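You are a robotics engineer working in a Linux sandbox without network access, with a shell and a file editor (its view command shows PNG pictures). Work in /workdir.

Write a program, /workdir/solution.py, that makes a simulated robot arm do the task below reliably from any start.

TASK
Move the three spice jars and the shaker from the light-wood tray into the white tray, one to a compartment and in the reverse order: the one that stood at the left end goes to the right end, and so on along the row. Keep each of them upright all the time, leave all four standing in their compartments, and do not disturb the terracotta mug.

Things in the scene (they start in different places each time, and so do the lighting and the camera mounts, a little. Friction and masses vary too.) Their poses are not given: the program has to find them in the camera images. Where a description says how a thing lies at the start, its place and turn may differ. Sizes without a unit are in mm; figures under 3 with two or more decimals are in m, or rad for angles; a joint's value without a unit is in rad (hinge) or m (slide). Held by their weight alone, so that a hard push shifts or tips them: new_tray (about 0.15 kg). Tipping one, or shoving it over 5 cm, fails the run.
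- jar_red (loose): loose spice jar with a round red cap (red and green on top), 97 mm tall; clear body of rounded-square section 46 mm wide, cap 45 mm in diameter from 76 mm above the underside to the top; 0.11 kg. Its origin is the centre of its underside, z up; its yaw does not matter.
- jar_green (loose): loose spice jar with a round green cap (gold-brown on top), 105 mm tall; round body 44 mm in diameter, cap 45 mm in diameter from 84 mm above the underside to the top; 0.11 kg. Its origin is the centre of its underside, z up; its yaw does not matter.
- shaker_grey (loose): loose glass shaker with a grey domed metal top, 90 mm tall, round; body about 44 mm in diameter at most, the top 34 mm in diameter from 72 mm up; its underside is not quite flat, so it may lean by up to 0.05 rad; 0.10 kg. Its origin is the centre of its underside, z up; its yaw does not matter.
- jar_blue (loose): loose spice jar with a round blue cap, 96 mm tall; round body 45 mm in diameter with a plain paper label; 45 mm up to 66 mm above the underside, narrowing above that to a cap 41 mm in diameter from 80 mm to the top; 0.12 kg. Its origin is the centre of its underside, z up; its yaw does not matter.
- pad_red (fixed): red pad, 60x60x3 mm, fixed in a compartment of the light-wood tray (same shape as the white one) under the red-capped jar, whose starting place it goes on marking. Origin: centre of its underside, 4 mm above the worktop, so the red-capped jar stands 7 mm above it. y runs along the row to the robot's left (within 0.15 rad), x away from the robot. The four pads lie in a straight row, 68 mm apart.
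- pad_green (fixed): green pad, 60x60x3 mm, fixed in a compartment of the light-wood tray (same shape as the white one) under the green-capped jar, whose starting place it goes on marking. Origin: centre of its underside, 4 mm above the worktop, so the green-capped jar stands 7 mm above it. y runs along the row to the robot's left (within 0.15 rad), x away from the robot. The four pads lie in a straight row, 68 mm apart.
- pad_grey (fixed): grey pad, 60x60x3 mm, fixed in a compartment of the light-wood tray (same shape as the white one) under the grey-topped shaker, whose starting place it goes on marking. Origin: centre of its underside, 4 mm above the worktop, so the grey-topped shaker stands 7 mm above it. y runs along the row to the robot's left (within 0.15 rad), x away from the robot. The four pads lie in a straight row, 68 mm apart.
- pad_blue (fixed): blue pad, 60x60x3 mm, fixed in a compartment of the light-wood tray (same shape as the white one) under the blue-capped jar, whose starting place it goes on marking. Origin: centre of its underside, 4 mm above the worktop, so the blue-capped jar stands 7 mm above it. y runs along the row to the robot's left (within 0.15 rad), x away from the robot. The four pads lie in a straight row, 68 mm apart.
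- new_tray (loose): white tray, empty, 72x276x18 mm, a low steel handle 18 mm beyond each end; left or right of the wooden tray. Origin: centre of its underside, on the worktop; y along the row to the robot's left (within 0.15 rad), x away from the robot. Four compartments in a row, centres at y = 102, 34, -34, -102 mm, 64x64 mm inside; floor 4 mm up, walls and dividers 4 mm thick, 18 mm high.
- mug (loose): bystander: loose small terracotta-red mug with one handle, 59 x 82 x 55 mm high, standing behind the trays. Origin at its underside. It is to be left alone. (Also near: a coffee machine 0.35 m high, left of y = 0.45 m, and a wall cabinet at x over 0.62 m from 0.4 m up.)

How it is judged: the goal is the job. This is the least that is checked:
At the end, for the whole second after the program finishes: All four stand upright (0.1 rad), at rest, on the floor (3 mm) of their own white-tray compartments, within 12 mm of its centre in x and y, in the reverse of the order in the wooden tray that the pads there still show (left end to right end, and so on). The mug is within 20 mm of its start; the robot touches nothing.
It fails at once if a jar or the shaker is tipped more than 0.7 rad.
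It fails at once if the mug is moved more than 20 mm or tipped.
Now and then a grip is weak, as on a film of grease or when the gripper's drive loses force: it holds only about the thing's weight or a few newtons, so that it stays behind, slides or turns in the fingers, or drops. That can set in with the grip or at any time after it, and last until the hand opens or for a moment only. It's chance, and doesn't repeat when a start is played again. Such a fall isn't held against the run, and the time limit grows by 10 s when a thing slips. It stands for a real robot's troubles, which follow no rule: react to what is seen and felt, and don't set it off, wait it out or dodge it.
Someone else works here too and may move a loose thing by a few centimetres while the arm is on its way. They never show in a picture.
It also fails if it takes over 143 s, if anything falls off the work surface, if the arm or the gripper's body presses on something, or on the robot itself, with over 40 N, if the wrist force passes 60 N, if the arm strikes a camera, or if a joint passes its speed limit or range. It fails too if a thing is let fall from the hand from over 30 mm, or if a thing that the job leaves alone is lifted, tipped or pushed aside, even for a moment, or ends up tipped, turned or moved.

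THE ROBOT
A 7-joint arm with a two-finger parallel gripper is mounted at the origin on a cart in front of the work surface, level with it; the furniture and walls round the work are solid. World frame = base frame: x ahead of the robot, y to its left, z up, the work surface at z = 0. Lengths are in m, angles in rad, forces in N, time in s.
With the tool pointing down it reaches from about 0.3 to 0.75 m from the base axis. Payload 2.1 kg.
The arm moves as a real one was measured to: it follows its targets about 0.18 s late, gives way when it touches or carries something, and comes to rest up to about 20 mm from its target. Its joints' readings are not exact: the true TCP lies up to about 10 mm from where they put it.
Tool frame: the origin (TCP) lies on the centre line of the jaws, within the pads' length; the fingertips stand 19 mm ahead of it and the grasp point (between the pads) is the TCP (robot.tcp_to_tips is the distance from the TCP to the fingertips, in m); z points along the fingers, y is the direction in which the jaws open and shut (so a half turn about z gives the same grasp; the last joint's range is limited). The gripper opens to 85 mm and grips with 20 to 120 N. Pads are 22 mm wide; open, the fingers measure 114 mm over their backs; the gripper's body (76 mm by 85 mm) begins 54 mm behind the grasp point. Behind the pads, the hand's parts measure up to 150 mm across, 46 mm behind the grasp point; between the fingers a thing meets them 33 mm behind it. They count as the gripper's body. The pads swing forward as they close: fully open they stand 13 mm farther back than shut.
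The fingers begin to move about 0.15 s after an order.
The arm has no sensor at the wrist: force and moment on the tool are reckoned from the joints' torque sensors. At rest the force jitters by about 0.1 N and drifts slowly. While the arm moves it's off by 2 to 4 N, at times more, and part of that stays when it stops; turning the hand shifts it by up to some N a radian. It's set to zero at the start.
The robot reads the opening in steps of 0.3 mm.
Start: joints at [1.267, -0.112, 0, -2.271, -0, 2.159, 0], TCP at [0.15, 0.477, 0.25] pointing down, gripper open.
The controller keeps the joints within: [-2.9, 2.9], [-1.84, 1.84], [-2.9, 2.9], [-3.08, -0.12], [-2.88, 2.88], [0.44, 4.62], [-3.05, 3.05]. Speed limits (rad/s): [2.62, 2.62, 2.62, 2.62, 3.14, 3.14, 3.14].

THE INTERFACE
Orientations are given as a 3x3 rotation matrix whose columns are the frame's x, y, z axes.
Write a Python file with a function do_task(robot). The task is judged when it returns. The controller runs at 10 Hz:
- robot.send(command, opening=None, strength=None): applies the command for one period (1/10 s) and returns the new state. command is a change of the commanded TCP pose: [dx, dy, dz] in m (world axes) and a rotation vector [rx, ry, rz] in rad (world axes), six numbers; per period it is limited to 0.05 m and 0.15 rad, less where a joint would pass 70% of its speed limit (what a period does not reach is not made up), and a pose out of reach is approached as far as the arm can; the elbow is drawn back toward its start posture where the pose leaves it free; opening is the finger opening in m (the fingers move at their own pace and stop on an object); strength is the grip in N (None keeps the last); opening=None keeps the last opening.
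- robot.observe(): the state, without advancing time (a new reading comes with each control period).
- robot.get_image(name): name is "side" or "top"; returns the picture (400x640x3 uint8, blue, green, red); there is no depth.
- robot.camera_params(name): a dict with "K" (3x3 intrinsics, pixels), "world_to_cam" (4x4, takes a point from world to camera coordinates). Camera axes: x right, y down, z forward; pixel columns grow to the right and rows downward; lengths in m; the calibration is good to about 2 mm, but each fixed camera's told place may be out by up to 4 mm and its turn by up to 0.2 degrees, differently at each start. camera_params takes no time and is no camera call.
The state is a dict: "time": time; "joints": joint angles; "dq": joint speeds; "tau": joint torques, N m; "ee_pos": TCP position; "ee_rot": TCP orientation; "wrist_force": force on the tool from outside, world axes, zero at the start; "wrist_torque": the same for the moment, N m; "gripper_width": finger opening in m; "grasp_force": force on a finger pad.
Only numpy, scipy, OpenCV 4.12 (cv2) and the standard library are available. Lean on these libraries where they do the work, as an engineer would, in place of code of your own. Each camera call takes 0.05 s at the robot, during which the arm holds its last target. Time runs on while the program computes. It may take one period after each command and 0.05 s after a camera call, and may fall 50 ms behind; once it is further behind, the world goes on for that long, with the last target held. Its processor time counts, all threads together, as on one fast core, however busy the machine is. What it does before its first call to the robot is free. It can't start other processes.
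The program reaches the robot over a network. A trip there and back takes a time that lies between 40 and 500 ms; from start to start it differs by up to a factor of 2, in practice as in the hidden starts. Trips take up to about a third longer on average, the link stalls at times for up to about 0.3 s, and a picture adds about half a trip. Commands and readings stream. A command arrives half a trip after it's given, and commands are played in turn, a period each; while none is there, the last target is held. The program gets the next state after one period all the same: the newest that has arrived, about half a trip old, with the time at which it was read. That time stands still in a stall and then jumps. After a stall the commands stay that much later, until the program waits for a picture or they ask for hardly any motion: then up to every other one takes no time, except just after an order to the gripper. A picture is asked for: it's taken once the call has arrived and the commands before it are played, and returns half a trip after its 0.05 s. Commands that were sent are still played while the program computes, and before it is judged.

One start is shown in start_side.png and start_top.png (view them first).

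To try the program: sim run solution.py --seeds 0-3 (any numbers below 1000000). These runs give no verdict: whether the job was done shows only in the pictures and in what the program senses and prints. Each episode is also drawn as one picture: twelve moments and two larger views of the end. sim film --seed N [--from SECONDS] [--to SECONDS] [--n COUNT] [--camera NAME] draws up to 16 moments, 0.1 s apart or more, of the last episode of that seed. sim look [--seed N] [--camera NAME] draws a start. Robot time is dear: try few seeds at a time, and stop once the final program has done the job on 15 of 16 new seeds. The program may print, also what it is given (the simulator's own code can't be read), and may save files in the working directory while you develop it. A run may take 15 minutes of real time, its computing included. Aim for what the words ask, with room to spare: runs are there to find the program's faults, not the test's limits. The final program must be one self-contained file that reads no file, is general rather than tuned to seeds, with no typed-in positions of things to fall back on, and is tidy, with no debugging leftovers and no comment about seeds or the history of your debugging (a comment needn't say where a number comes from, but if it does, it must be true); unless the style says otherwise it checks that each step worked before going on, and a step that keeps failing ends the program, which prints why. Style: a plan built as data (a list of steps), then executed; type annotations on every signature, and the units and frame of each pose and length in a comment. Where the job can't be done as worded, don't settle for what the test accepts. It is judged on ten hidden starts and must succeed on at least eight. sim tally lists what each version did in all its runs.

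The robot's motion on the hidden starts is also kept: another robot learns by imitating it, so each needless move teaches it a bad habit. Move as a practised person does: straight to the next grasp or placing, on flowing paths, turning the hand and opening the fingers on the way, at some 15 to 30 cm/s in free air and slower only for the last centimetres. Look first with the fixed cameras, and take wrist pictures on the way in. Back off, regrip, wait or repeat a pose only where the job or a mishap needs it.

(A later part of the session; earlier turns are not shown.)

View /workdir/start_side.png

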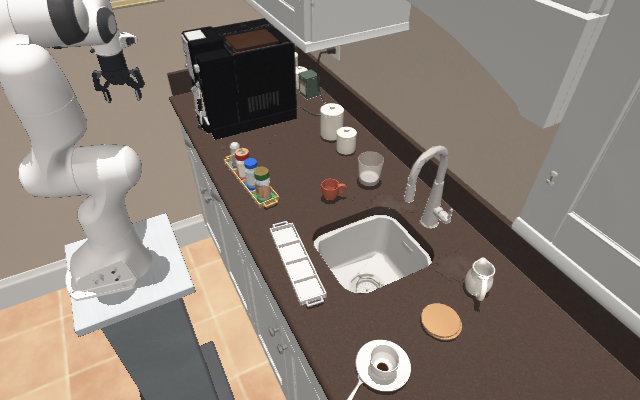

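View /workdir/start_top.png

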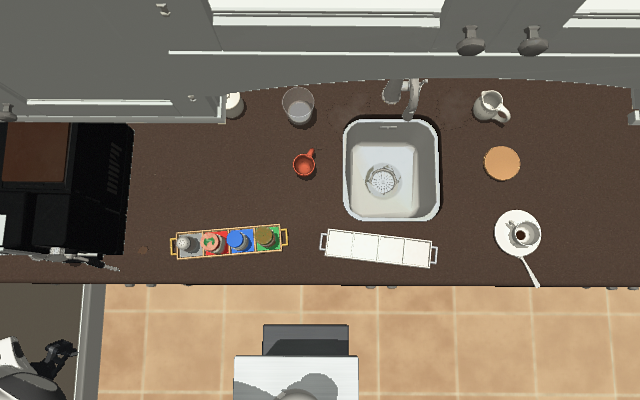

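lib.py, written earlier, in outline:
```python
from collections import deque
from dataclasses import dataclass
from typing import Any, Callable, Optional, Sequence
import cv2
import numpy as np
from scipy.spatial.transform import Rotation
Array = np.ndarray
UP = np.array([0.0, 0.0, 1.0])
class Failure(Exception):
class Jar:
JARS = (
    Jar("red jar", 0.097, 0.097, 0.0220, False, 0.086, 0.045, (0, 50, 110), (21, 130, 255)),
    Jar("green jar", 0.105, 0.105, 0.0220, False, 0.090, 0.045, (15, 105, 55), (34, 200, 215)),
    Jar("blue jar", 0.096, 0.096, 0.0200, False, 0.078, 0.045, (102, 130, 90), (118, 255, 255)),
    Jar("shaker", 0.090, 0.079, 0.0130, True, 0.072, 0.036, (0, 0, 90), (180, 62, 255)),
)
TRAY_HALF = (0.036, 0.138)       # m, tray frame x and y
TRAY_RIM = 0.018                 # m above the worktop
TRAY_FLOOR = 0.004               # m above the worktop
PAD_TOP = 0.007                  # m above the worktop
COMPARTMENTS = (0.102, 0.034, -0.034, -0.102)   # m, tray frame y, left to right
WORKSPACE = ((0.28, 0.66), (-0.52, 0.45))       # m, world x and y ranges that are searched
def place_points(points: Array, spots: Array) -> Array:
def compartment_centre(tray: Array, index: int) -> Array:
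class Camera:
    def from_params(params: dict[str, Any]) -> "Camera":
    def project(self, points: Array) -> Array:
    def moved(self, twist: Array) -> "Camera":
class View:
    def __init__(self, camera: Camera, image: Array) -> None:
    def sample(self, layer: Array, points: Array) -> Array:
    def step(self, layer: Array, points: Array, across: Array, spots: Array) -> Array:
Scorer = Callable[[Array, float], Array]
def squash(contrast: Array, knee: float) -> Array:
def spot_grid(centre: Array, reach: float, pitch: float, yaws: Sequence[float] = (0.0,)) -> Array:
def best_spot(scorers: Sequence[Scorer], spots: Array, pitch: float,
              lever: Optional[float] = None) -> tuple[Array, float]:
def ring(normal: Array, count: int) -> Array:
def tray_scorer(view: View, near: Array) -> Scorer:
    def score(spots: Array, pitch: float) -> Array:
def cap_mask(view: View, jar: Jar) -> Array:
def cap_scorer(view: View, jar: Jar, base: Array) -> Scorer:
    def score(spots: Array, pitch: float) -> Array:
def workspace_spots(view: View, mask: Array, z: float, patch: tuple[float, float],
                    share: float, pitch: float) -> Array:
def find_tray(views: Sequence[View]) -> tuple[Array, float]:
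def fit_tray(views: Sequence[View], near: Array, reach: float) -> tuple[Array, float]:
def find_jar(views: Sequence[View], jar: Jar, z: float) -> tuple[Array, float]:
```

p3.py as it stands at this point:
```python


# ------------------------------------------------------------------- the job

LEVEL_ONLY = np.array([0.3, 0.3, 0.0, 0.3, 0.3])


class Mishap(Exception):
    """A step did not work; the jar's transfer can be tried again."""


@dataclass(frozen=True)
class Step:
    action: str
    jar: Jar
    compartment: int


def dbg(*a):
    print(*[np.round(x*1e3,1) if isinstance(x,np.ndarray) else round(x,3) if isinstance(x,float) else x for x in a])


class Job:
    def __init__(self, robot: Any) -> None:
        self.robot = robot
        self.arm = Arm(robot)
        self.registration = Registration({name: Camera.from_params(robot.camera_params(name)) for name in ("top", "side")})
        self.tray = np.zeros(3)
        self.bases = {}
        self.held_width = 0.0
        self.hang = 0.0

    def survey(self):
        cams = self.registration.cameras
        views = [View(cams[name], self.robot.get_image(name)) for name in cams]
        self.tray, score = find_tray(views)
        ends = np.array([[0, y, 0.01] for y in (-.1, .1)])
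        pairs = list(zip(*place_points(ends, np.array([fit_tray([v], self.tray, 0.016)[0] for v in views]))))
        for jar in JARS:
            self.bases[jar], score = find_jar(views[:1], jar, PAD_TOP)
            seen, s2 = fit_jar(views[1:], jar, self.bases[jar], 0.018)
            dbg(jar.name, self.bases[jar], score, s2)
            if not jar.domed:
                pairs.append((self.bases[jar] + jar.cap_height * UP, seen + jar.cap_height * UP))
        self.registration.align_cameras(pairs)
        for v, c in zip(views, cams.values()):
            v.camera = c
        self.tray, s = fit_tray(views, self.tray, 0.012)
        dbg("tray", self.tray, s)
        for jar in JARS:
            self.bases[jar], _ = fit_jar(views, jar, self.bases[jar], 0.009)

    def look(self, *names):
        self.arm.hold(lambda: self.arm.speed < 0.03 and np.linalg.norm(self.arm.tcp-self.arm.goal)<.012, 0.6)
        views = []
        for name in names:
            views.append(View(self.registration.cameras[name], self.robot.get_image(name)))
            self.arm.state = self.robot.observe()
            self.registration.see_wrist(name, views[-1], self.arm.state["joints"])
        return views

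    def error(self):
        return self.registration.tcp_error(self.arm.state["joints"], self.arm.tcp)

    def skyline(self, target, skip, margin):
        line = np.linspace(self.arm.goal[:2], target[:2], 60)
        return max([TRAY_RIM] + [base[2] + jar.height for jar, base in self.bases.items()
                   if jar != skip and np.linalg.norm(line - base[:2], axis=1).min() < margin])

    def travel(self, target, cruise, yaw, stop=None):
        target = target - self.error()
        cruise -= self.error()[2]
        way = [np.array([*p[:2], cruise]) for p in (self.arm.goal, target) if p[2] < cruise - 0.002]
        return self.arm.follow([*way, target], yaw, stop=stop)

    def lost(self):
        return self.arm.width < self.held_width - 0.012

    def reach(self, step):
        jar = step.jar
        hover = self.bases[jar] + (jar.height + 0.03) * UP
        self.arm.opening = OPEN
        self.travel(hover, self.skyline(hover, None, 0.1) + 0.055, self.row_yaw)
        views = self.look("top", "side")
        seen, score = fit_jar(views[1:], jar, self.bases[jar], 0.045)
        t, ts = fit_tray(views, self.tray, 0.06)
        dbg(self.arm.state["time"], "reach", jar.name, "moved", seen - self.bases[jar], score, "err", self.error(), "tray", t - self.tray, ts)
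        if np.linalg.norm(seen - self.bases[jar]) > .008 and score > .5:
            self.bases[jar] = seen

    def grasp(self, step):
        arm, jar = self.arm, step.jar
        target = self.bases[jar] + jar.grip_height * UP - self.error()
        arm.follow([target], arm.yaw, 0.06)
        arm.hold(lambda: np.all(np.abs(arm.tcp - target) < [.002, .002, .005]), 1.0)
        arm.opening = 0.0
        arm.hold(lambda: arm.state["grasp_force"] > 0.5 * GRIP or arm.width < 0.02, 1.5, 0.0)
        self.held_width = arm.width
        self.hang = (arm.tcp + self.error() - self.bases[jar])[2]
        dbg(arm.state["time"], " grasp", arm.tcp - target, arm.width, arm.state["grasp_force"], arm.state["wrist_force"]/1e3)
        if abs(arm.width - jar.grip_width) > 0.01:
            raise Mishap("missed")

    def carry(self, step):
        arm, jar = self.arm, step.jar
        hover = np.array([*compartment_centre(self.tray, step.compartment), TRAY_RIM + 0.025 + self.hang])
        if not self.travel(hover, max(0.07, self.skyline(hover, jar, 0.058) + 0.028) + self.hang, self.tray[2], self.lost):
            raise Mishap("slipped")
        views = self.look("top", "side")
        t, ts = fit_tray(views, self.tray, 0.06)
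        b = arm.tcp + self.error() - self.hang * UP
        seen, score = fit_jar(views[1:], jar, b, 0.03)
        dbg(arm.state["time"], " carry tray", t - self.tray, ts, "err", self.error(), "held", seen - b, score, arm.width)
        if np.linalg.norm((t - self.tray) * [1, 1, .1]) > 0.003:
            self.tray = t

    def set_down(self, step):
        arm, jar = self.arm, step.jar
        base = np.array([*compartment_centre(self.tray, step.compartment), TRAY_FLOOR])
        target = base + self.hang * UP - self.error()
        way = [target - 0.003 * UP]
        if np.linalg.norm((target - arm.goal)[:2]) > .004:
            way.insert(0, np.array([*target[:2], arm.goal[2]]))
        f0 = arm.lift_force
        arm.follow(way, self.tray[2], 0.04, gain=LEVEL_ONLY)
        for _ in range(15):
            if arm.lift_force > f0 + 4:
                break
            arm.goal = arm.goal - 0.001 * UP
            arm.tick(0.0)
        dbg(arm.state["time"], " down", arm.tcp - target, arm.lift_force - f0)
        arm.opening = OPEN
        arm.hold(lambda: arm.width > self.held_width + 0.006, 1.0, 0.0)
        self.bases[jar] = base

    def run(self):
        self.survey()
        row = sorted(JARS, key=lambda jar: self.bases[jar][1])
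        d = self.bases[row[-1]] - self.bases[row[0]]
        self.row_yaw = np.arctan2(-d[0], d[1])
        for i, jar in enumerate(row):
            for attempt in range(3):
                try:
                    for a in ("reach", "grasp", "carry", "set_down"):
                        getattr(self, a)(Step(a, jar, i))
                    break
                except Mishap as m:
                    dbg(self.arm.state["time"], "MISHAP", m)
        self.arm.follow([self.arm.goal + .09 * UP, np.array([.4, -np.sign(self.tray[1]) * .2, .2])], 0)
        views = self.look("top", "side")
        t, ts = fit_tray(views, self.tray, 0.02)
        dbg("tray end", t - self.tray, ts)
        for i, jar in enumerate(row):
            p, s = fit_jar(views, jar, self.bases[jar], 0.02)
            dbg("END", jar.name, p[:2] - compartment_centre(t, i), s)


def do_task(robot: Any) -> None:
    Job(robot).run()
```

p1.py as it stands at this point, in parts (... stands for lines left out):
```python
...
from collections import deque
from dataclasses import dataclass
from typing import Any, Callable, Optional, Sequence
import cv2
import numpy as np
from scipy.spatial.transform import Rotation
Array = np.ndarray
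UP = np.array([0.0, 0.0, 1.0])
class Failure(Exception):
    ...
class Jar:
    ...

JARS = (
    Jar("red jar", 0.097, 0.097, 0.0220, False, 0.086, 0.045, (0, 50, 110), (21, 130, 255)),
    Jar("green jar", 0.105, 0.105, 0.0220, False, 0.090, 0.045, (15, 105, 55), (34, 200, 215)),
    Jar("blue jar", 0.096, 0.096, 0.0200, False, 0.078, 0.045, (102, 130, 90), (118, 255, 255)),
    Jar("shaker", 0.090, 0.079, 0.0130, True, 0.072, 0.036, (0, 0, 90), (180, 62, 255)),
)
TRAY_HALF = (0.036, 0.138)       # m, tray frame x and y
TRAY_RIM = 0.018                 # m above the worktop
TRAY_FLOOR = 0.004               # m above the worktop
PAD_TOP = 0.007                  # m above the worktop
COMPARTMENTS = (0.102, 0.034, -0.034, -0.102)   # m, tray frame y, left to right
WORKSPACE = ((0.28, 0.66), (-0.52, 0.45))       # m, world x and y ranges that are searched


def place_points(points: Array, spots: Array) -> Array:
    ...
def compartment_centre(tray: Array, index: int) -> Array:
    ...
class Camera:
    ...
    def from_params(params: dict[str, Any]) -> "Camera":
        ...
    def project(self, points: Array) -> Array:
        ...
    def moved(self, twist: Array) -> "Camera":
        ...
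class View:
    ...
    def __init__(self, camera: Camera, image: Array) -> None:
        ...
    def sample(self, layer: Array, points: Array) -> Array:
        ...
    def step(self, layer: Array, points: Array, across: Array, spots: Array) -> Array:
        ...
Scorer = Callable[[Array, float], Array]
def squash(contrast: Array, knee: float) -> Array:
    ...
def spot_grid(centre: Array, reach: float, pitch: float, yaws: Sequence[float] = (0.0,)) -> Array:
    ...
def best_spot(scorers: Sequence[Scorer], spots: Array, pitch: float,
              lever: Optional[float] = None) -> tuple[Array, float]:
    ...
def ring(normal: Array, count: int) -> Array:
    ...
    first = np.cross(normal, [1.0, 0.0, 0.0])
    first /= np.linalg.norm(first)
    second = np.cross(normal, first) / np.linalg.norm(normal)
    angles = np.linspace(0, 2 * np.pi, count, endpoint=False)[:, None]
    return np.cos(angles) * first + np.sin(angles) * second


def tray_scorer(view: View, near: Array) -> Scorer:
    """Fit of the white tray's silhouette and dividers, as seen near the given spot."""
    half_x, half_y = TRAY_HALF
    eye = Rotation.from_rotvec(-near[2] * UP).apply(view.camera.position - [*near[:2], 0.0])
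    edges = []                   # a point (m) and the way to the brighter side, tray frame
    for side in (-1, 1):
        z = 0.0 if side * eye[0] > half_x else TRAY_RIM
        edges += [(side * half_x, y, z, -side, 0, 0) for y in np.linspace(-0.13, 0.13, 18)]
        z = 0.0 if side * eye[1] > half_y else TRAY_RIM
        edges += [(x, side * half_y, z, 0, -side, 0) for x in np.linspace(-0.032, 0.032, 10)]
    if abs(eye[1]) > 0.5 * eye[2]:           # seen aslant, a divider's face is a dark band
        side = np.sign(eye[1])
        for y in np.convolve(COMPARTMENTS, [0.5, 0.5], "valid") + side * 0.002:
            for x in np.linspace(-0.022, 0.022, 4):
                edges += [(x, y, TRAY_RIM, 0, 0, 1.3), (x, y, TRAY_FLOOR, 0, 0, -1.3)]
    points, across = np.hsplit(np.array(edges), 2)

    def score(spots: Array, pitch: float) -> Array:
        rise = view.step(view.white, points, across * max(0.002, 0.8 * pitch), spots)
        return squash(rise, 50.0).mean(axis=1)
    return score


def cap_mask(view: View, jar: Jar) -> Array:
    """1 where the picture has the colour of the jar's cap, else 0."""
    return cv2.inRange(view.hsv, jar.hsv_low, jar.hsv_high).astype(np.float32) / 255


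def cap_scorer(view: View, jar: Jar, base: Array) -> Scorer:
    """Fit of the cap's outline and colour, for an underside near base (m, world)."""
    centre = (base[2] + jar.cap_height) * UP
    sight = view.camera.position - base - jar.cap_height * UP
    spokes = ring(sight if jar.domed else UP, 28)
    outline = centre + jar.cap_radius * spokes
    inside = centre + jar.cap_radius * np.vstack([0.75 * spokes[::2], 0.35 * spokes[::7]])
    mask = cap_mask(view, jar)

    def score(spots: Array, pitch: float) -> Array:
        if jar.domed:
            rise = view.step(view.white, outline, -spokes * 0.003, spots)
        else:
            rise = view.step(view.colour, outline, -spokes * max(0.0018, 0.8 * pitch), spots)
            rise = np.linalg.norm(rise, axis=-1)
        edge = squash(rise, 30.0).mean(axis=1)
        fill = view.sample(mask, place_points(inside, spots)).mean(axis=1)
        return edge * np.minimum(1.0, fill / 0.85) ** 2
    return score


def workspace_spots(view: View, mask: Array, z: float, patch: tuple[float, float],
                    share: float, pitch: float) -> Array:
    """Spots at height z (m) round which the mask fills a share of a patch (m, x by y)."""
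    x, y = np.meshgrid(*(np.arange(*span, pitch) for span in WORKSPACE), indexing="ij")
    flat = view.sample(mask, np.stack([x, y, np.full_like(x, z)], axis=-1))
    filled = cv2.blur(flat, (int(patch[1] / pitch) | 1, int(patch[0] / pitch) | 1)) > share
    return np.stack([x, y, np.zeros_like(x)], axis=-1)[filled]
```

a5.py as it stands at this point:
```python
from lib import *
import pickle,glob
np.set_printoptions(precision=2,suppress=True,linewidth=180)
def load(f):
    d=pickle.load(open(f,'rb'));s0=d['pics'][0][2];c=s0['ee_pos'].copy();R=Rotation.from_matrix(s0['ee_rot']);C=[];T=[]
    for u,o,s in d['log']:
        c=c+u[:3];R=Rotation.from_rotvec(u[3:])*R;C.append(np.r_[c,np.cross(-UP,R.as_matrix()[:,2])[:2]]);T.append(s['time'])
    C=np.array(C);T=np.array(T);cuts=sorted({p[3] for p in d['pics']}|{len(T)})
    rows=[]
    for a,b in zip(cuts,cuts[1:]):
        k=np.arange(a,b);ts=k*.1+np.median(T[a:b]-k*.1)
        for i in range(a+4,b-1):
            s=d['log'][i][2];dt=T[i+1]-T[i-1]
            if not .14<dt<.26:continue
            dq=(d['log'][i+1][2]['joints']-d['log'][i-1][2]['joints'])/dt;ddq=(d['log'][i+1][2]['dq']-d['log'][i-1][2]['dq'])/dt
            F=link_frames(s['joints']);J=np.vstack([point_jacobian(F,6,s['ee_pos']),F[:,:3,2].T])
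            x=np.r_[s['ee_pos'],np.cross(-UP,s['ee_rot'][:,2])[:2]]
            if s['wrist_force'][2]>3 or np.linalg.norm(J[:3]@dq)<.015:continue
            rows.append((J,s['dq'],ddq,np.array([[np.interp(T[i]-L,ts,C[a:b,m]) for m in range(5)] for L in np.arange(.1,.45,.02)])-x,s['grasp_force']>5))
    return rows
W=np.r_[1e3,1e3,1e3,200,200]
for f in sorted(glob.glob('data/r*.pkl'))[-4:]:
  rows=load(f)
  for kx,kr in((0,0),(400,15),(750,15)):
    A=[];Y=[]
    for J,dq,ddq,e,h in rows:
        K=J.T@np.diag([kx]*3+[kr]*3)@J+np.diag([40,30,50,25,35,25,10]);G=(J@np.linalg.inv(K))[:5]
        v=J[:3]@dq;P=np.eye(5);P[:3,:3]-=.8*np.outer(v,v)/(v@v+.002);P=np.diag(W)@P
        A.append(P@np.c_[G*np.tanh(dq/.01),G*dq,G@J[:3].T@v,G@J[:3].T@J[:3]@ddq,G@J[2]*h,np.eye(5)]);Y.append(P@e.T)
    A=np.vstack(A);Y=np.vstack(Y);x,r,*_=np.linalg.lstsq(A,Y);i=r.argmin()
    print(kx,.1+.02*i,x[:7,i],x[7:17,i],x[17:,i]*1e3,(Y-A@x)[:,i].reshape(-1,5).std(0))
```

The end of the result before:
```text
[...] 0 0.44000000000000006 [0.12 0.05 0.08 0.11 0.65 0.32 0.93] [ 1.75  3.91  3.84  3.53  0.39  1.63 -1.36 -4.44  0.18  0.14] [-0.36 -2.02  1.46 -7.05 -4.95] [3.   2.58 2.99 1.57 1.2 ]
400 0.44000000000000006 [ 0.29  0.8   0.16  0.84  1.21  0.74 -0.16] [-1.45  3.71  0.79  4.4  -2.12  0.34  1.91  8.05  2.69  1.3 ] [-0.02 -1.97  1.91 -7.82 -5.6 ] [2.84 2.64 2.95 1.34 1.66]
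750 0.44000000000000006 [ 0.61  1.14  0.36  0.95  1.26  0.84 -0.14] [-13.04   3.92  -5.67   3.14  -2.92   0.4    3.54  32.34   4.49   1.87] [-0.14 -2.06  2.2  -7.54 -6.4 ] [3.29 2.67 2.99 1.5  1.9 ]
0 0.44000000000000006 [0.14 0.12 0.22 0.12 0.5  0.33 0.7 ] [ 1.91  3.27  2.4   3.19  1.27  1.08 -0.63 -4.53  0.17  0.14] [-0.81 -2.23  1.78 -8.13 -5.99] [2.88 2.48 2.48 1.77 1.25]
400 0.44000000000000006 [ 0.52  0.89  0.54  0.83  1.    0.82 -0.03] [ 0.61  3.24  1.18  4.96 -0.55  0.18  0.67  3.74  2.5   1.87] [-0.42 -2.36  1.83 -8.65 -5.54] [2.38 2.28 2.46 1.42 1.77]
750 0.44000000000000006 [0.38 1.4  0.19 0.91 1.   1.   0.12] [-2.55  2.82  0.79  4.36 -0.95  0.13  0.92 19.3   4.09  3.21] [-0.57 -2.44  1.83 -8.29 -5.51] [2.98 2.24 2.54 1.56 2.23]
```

```bash
cd /workdir; cat > t3.py <<'E'
from lib import *
import pickle,glob
class Rb:
    def __init__(s,d):s.d=d
    def observe(s):return dict(ee_pos=np.zeros(3),ee_rot=np.eye(3))
    def camera_params(s,n):return s.d[n+'_p']
    def get_image(s,n):return s.d[n]
import lib;lib.dbg=lambda *a:0
A=[];B=[];P={j:[] for j in JARS}
for f in sorted(glob.glob('data/c*.pkl')):
    d=pickle.load(open(f,'rb'));J=Job(Rb(d));J.survey()
    x,y=np.meshgrid(np.arange(-50,50,.2)/1e3,np.arange(-180,180,.2)/1e3,indexing='ij')
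    w=place_points(np.c_[x.ravel(),y.ravel(),x.ravel()*0+.018],J.tray[None]).reshape(*x.shape,3)
    V={n:View(J.registration.cameras[n],d[n]) for n in('top','side')}
    A.append(V['top'].sample(d['top'],w))
    if J.tray[1]<0:B.append(V['side'].sample(d['side'],w))
    for j in JARS:
        b=J.bases[j]
        if b[1]<-.1:
            e=V['side'].camera.position-b;l=np.cross(UP,e);l/=np.linalg.norm(l)
            z,u=np.meshgrid(np.arange(130,-30,-.25)/1e3,np.arange(-56.25,56.25,.25)/1e3,indexing='ij')
            P[j].append(V['side'].sample(d['side'],b+z[...,None]*UP+u[...,None]*l))
im=np.vstack([np.mean(A,0),np.mean(B,0),np.hstack([np.mean(P[j],0) for j in JARS])]).astype(np.uint8)
im[:1000:50,::4]=(0,0,255);im[:1000:4,::50]=(0,0,255);im[1000::40,::4]=(0,255,255)
cv2.imwrite('t.png',im)
E
python3 t3.py
```

View /workdir/t.png

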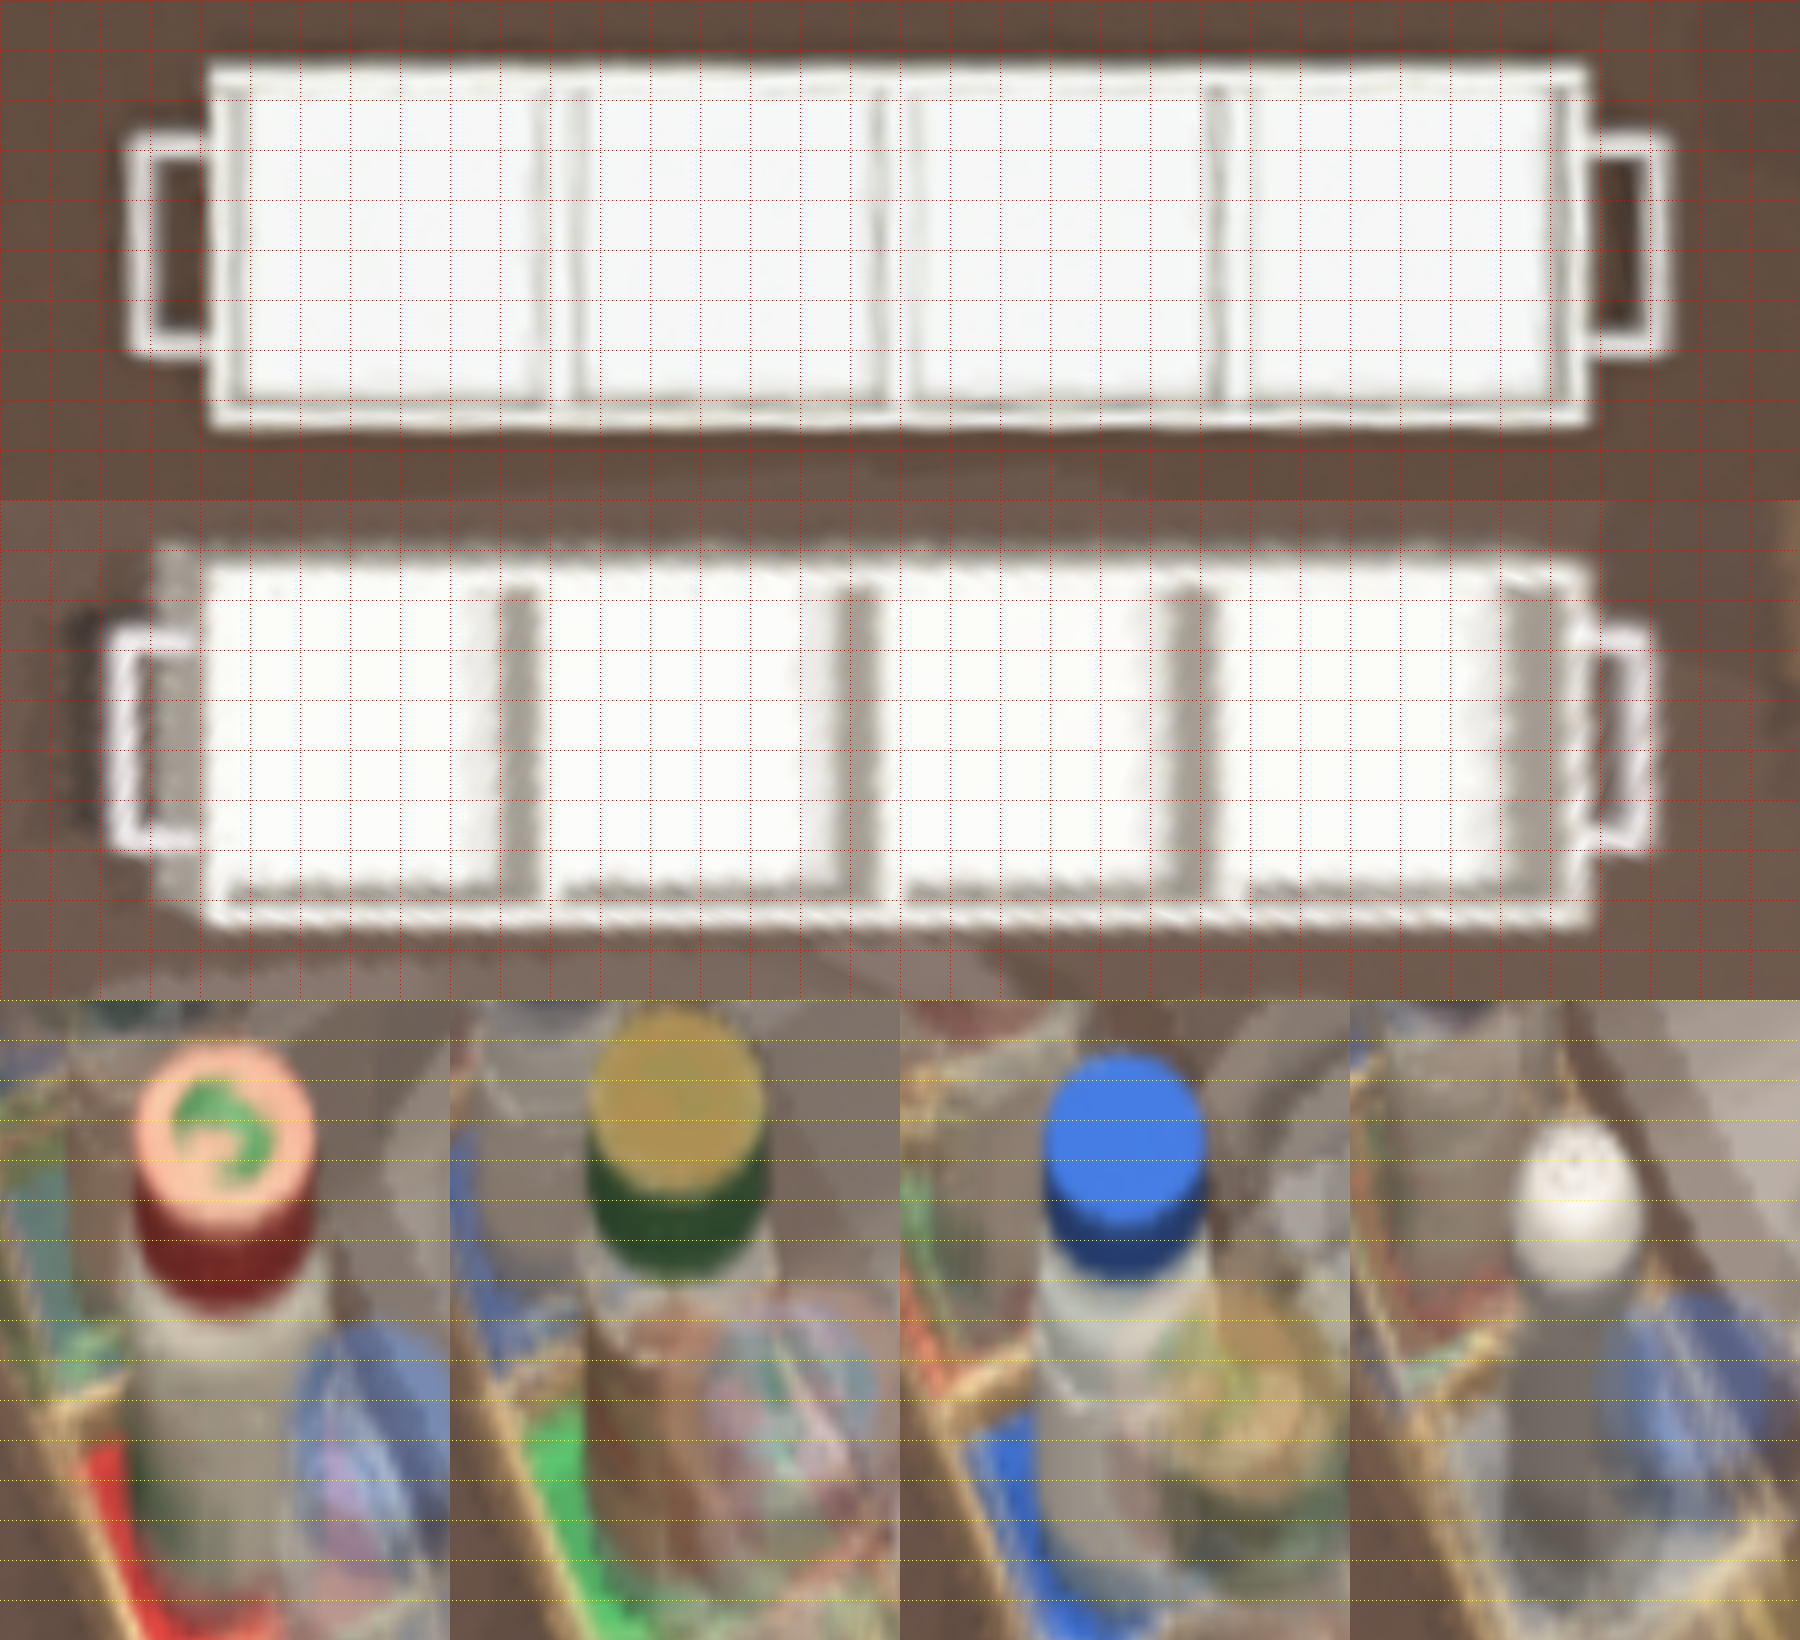

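```bash
cd /workdir; python3 - <<'E'
s=open('p1.py').read()
a=s.index("@dataclass(frozen=True)\nclass Jar");b=s.index("TRAY_HALF =")
s=s[:a]+'''@dataclass(frozen=True)
class Jar:
    """Lengths in m, heights above the jar's underside."""
    name: str
    height: float
    cap_height: float            # centre of the outline of the cap's top
    cap_radius: float
    domed: bool
    flank: tuple[tuple[float, float], ...]   # (height, radius) of the part with a clear outline
    grip_height: float           # where the TCP goes
    grip_width: float
    hsv_low: tuple[int, int, int]            # colour range of the cap's top, OpenCV HSV
    hsv_high: tuple[int, int, int]


JARS = (
    Jar("red jar", height=0.097, cap_height=0.097, cap_radius=0.022, domed=False,
        flank=((0.076, 0.0225), (0.092, 0.0225)),
        grip_height=0.086, grip_width=0.046, hsv_low=(0, 50, 85), hsv_high=(21, 140, 255)),
    Jar("green jar", height=0.105, cap_height=0.105, cap_radius=0.022, domed=False,
        flank=((0.084, 0.0225), (0.100, 0.0225)),
        grip_height=0.090, grip_width=0.044, hsv_low=(15, 100, 45), hsv_high=(34, 200, 215)),
    Jar("blue jar", height=0.096, cap_height=0.096, cap_radius=0.020, domed=False,
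        flank=((0.080, 0.0205), (0.092, 0.0205)),
        grip_height=0.079, grip_width=0.043, hsv_low=(102, 120, 60), hsv_high=(118, 255, 255)),
    Jar("shaker", height=0.090, cap_height=0.079, cap_radius=0.013, domed=True,
        flank=((0.002, 0.0205), (0.02, 0.0185), (0.045, 0.018), (0.062, 0.015), (0.076, 0.016)),
        grip_height=0.072, grip_width=0.035, hsv_low=(0, 0, 90), hsv_high=(180, 62, 255)),
)
'''+s[b:]
s=s.replace("TRAY_RIM = ","HANDLE = (0.022, 0.154, 0.013)   # m, tray frame: a handle's outer corner\nTRAY_RIM = ",1)
a=s.index("def tray_scorer");b=s.index("def cap_mask")
s=s[:a]+'''def tray_scorer(view: View, near: Array) -> Scorer:
    """Fit of the white tray's silhouette, as it looks near the given spot."""
    half_x, half_y = TRAY_HALF
    handle_x, handle_y, handle_z = HANDLE
    eye = Rotation.from_rotvec(-near[2] * UP).apply(view.camera.position - [*near[:2], 0.0])
    edges = []                   # a point (m) and the way into the tray, tray frame
    for side in (-1, 1):
        z = 0.002 if side * eye[0] > half_x else TRAY_RIM
        edges += [(side * half_x, y, z, -side, 0, 0) for y in np.linspace(-0.134, 0.134, 22)]
        edges += [(side * handle_x, y, handle_z, -side, 0, 0) for y in (-0.151, 0.151)]
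        z = 0.002 if side * eye[1] > half_y else TRAY_RIM
        edges += [(x, side * half_y, z, 0, -side, 0) for x in np.outer((-1, 1), (0.028, 0.031, 0.034)).flat]
        edges += [(x, side * handle_y, handle_z, 0, -side, 0) for x in np.linspace(-0.018, 0.018, 7)]
    points, inward = np.hsplit(np.array(edges), 2)
    white = np.clip(view.white, 55, 165)     # hides the edges of shadows on tray and worktop

    def score(spots: Array, pitch: float) -> Array:
        rise = view.step(white, points, inward * max(0.002, 0.7 * pitch), spots)
        return squash(rise, 40.0).mean(axis=1)
    return score


'''+s[b:]
a=s.index("def cap_scorer");b=s.index("def workspace_spots")
s=s[:a]+'''def flank_outline(jar: Jar, sight: Array) -> tuple[Array, Array]:
    """Points (m, jar frame) on the flank's outline seen along sight, and their outward ways."""
    angles = np.arctan2(sight[1], sight[0]) + np.linspace(-np.pi / 2, np.pi / 2, 13)
    spokes = np.c_[np.cos(angles), np.sin(angles), np.zeros(13)]
    heights, radii = np.transpose(jar.flank)
    rising = np.arange(heights[0] + 0.006, heights[-1] + 0.001, 0.006)
    outward = np.vstack([spokes, np.tile(spokes[[0, -1]], (len(rising), 1))])
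    z = np.r_[np.full(13, heights[0]), np.repeat(rising, 2)]
    return outward * np.interp(z, heights, radii)[:, None] + np.outer(z, UP), outward


def jar_scorer(view: View, jar: Jar, base: Array) -> Scorer:
    """Fit of an upright jar's outline and colour, for an underside near base (m, world)."""
    centre = (base[2] + jar.cap_height) * UP
    sight = view.camera.position - base - jar.cap_height * UP
    spokes = ring(sight if jar.domed else UP, 28)
    outline = centre + jar.cap_radius * spokes
    inside = centre + jar.cap_radius * np.vstack([0.75 * spokes[::2], 0.35 * spokes[::7]])
    aslant = np.linalg.norm(sight[:2]) > 0.55 * sight[2]
    flank, outward = flank_outline(jar, sight)
    mask = cap_mask(view, jar)

    def colour_edge(points: Array, across: Array, spots: Array) -> Array:
        rise = view.step(view.colour, points, across, spots)
        return squash(np.linalg.norm(rise, axis=-1), 30.0).mean(axis=1)

    def score(spots: Array, pitch: float) -> Array:
        gap = max(0.0018, 0.8 * pitch)
        if jar.domed:
            edge = squash(view.step(view.white, outline, -0.003 * spokes, spots), 30.0).mean(axis=1)
        else:
            edge = colour_edge(outline, gap * spokes, spots)
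        if aslant:
            edge = (edge + colour_edge(flank + base[2] * UP, gap * outward, spots)) / 2
        fill = view.sample(mask, place_points(inside, spots)).mean(axis=1)
        return edge * np.minimum(1.0, fill / 0.75) ** 2
    return score


'''+s[b:]
open('p1.py','w').write(s)
E
sed -i 's/cap_scorer/jar_scorer/g' p2.py; cat p1.py p2.py p3.py > lib.py
cat > t4.py <<'E'
from lib import *
import pickle,glob,sys,time,lib
class Rb:
    def __init__(s,d):s.d=d
    def observe(s):return s.d['pics'][0][2]
    def camera_params(s,n):return s.d['cam'][n]
    def get_image(s,n):return [p[1] for p in s.d['pics'] if p[0]==n][0]
if __name__=="__main__":
 for f in sorted(glob.glob('data/r*.pkl')):
    d=pickle.load(open(f,'rb'));J=Job(Rb(d));J.survey();row=sorted(JARS,key=lambda j:J.bases[j][1]);R=J.registration
    for i in range(1,9):
        P=d['pics'][2*i:2*i+2];V=[View(R.cameras[p[0]],p[1]) for p in P];j=row[(i-1)//2];s=P[1][2]
        for p,v in zip(P,V):R.see_wrist(p[0],v,p[2]['joints'])
        b=J.bases[j] if i%2 else s['ee_pos']+R.tcp_error(s['joints'],s['ee_pos'])-j.grip_height*UP
        p,sc=fit_jar(V[1:],j,b,.045);p2,sc2=fit_jar(V[1:],j,b,.004);t0=time.process_time()
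        t,ts=fit_tray(V[1:],J.tray,.06);t0=time.process_time()-t0;t2,ts2=fit_tray(V,J.tray,.06)
        dbg('pick ' if i%2 else 'place',j.name,p-b,sc,sc2,'| tray',t-J.tray,ts,t2-J.tray,ts2,t0)
E
python3 t4.py
```

```text
red jar [459.3 199.    7. ] 0.742 0.675
green jar [440.3  65.    7. ] 0.641 0.672
blue jar [454.5 128.3   7. ] 0.785 0.634
shaker [466.3 264.8   7. ] 0.713 0.479
tray [ 445.3 -176.6 -132.7] 0.616
pick  green jar [0. 0. 0.] 0.658 0.658 | tray [ 0.  -1.1  0. ] 0.573 [ 0.  -0.8  0. ] 0.606 0.039
place green jar [0. 3. 0.] 0.578 0.579 | tray [ 16.5 -10.5  -2.7] 0.482 [ 16.1 -10.5   0. ] 0.407 0.04
pick  blue jar [0. 0. 0.] 0.683 0.683 | tray [ 16.9 -10.1  -2.7] 0.521 [16.5 -9.8 -2.7] 0.575 0.042
place blue jar [-0.8 -1.5  0. ] 0.582 0.582 | tray [ 16.1 -10.9   0. ] 0.427 [ 16.5 -10.1   0. ] 0.365 0.04
pick  red jar [ 0.  -0.8  0. ] 0.667 0.668 | tray [17.2 -9.8 -5.4] 0.474 [16.9 -9.4 -2.7] 0.553 0.04
place red jar [0.  1.9 0. ] 0.663 0.664 | tray [ 16.1 -10.5   2.7] 0.407 [16.5 -9.8  0. ] 0.336 0.045
pick  shaker [0.4 0.  0. ] 0.54 0.54 | tray [17.2 -9.  -2.7] 0.419 [16.9 -9.   0. ] 0.532 0.041
place shaker [5.3 8.3 0. ] 0.5 0.495 | tray [16.9 -9.8 -2.7] 0.374 [16.9 -9.4 -2.7] 0.313 0.036
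red jar [541.8 196.5   7. ] 0.767 0.688
green jar [518.   56.3   7. ] 0.651 0.629
blue jar [509.  -10.7   7. ] 0.726 0.698
shaker [521.8 121.9   7. ] 0.631 0.483
tray [ 396.3 -222.2   68.2] 0.599
pick  blue jar [ 0.8 -0.4  0. ] 0.56 0.561 | tray [ 0.  -0.4  0. ] 0.576 [ 0.  -0.4  0. ] 0.612 0.049
place blue jar [ -4.5 -10.9   0. ] 0.515 0.486 | tray [ 0.  -1.1  2.7] 0.531 [ 0.  -0.4 -2.7] 0.456 0.047
pick  green jar [-1.1  0.   0. ] 0.525 0.526 | tray [ 0.  -0.8  0. ] 0.542 [ 0.  -0.4  0. ] 0.598 0.046
place green jar [4.5 3.  0. ] 0.445 0.448 | tray [-0.4 -0.8  0. ] 0.463 [ 0.  -1.1 -2.7] 0.367 0.041
pick  shaker [16.5 33.4  0. ] 0.385 0.253 | tray [ 0.  -0.8  2.7] 0.471 [ 0.  -0.4  0. ] 0.563 0.042
place shaker [2.3 3.8 0. ] 0.491 0.488 | tray [-0.7 -0.4  0. ] 0.424 [-0.7  0.  -2.7] 0.288 0.039
pick  red jar [0. 0. 0.] 0.572 0.572 | tray [ 0.  -0.4  2.7] 0.451 [ 0.  -0.4  0. ] 0.555 0.033
place red jar [3.8 1.1 0. ] 0.496 0.498 | tray [-0.7 -0.8 -2.7] 0.36 [-0.7 -0.4 -5.4] 0.326 0.039
red jar [ 424.  -226.2    7. ] 0.748 0.746
green jar [ 415.  -160.7    7. ] 0.611 0.651
blue jar [ 433. -295.    7.] 0.717 0.748
shaker [ 439.1 -357.9    7. ] 0.65 0.566
tray [465.9 206.5 -29. ] 0.614
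pick  shaker [ 0.4 -0.4  0. ] 0.435 0.436 | tray [0. 0. 0.] 0.459 [0. 0. 0.] 0.573 0.038
place shaker [-0.7 12.7  0. ] 0.495 0.46 | tray [ 0.  -1.9  2.7] 0.514 [ 0.  -0.8  2.7] 0.496 0.038
pick  blue jar [-1.1 -0.8  0. ] 0.661 0.662 | tray [ 0.  -0.4  2.7] 0.389 [0. 0. 0.] 0.538 0.038
place blue jar [-10.1 -18.    0. ] 0.499 0.491 | tray [ 0.  -1.5  2.7] 0.475 [ 0.  -0.4  0. ] 0.445 0.039
pick  red jar [-0.7  0.   0. ] 0.691 0.692 | tray [-0.4 -1.1  5.4] 0.368 [-0.4  0.   2.7] 0.523 0.037
place red jar [-1.9 -3.8  0. ] 0.584 0.584 | tray [-0.7 -0.8  8.2] 0.434 [-0.4  0.   5.4] 0.425 0.042
pick  green jar [-0.4 -0.4  0. ] 0.562 0.562 | tray [-0.4 51.  33.7] 0.216 [0. 0. 0.] 0.408 0.038
place green jar [-2.6 -8.3  0. ] 0.524 0.522 | tray [-0.4 -1.1  8.2] 0.365 [0.  0.  5.4] 0.383 0.038
```

```bash
cd /workdir; cat > t5.py <<'E'
from t4 import *
lib.dbg=lambda *a:0
rows=[];E=[]
for f in sorted(glob.glob('data/r*.pkl')):
    d=pickle.load(open(f,'rb'));J=Job(Rb(d));J.survey();row=sorted(JARS,key=lambda j:J.bases[j][1]);R=J.registration;r=[]
    for i in range(1,9):
        P=d['pics'][2*i:2*i+2];V=[View(R.cameras[p[0]],p[1]) for p in P];j=row[(i-1)//2];s=P[1][2];o=[]
        for p,v in zip(P,V):
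            R.see_wrist(p[0],v,p[2]['joints'])
            for m in LANDMARKS:
                if m.camera==p[0]:
                    c,e,sc=fit_landmark(v,m,link_frames(p[2]['joints']));o+=[v.camera.rotation[:2]@(e-c),round(sc,2)]
        dbg(s['ee_pos'],*o,P[1][2]['ee_pos']-P[0][2]['ee_pos'])
        if i%2 and not j.domed:continue
        b=J.bases[j] if i%2 else s['ee_pos']+R.tcp_error(s['joints'],s['ee_pos'])-j.grip_height*UP
        cam=V[1].camera;u=cam.project(b+.06*UP);k=7
        im=cv2.warpAffine(P[1][1],np.array([[k,0,180-k*u[0]],[0,k,200-k*u[1]]]),(360,400),flags=cv2.INTER_CUBIC)
        pts=b+np.vstack([flank_outline(j,cam.position-b)[0],j.cap_height*UP+j.cap_radius*ring(cam.position-b if j.domed else UP,20)])
        for p in (cam.project(pts)-u)*k+[180,200]: cv2.circle(im,tuple(np.round(p).astype(int)),1,(255,0,255),-1)
        r.append(im)
    rows.append(np.hstack(r));u=R.cameras['top'].project(np.r_[J.tray[:2],0]);k=4.3
    E.append(cv2.warpAffine(d['pics'][-2][1],np.array([[k,0,300-k*u[0]],[0,k,120-k*u[1]]]),(600,240),flags=cv2.INTER_CUBIC))
cv2.imwrite('t.png',np.vstack(rows+[np.hstack(E)]))
E
python3 t5.py
```

View /workdir/t.png

```text
[440.6  68.5 141.2] [-4.5  1.9] 0.48 [-3.4 -3.7] 0.41 [-2.6 -4.1] 0.55 [ 0.8 -1.8  0.5]
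[459.1 -77.2 132.7] [-4.1  1.5] 0.46 [-1.5 -3.4] 0.51 [-1.5 -4.5] 0.5 [ 1.1 -1.7  0.4]
[445.8 121.6 134.8] [-2.6  1.1] 0.47 [-2.6 -3. ] 0.39 [-2.6 -3. ] 0.54 [0.1 0.8 0.1]
[ 466.9 -157.6  124.8] [-6.8 -0.7] 0.47 [-2.6 -3. ] 0.54 [-1.5 -4.1] 0.52 [0.1 0.  0. ]
[458.5 193.6 135.1] [-0.8  0.7] 0.45 [-1.5 -3. ] 0.33 [-3.  -2.6] 0.51 [0.1 1.5 0.2]
[ 462.2 -224.5  130.9] [-6.  -0.7] 0.46 [-1.5 -3.7] 0.56 [-1.5 -5.2] 0.53 [-1.1 -2.1 -0.1]
[467.8 258.2 123.9] [ 1.1 -0.7] 0.42 [-1.9 -3. ] 0.29 [-3. -3.] 0.52 [ 0.2 -0.1 -0. ]
[ 452.8 -294.4  110.2] [-6.  -0.7] 0.46 [-1.5 -2.6] 0.58 [-0.7 -4.1] 0.52 [ 0.1 -1.2  0. ]
[511.2  -7.  128.7] [-7.5  1.9] 0.51 [-0.4 -2.2] 0.53 [-1.1 -2.6] 0.51 [-0.1 -0.5 -0.2]
[ 382.5 -122.8  124.6] [-3.   1.5] 0.5 [-1.9 -3. ] 0.56 [-1.5 -3.8] 0.54 [ 0.1 -0.2 -0.2]
[516.3  51.6 139.2] [0.4 1.5] 0.5 [-0.8 -2.2] 0.47 [-2.2 -2.6] 0.53 [0.1 0.2 0.1]
[ 390.6 -190.9  134.5] [-3.7  2.6] 0.51 [-1.5 -2.6] 0.58 [-1.1 -4.1] 0.56 [ 1.4 -1.3 -0.9]
[524.4 116.7 124.9] [0.  1.5] 0.51 [-1.1 -1.9] 0.42 [-1.9 -2.3] 0.54 [0.  0.3 0. ]
[ 398.  -257.   113.6] [-4.9  2.3] 0.48 [-1.1 -2.6] 0.6 [-1.9 -4.5] 0.56 [ 1.3 -0.6 -0.9]
[546.5 190.4 129.7] [2.3 0. ] 0.44 [ 0.  -2.6] 0.34 [-2.2 -1.9] 0.53 [ 0.3  0.  -0. ]
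[ 409.6 -333.1  127.4] [-6.4 -1.1] 0.47 [-0.7 -1.9] 0.61 [-1.1 -3.4] 0.55 [ 0.1 -0.4  0.2]
[ 444.7 -363.2  122.3] [-10.5   0. ] 0.45 [-2.3 -1.9] 0.64 [-3.4 -2.6] 0.49 [2.1 0.3 3.5]
[475.1 302.7 108.9] [3.4 1.1] 0.39 [-3.8 -3. ] 0.35 [-5.2 -2.2] 0.55 [ 0.4 -0.3 -0.1]
[ 444.  -307.8  131.7] [-7.1  1.5] 0.46 [-2.6 -3. ] 0.64 [-2.6 -3.8] 0.58 [-0.1 -0.2 -0.1]
[473.3 233.2 119.7] [3.4 1.9] 0.46 [-3.8 -3. ] 0.39 [-4.5 -2.6] 0.55 [ 0.1 -0.3 -0.1]
[ 436.7 -236.9  137.1] [-6.   4.9] 0.48 [-3. -3.] 0.62 [-3.  -4.1] 0.59 [ 0.5 -0.7 -0.6]
[468.3 164.  133.2] [2.2 2.6] 0.5 [-3.8 -3. ] 0.46 [-4.9 -2.6] 0.57 [ 0.1  0.1 -0. ]
[ 412.2 -164.2  147.1] [-1.1  4.1] 0.49 [-3.  -3.4] 0.62 [-1.1 -4.5] 0.44 [ 0.3 -0.1 -1. ]
[465.2  95.4 140.6] [0.  5.3] 0.49 [-4.1 -3. ] 0.49 [-3.8 -3.4] 0.58 [ 1.1  0.8 -0.6]
```

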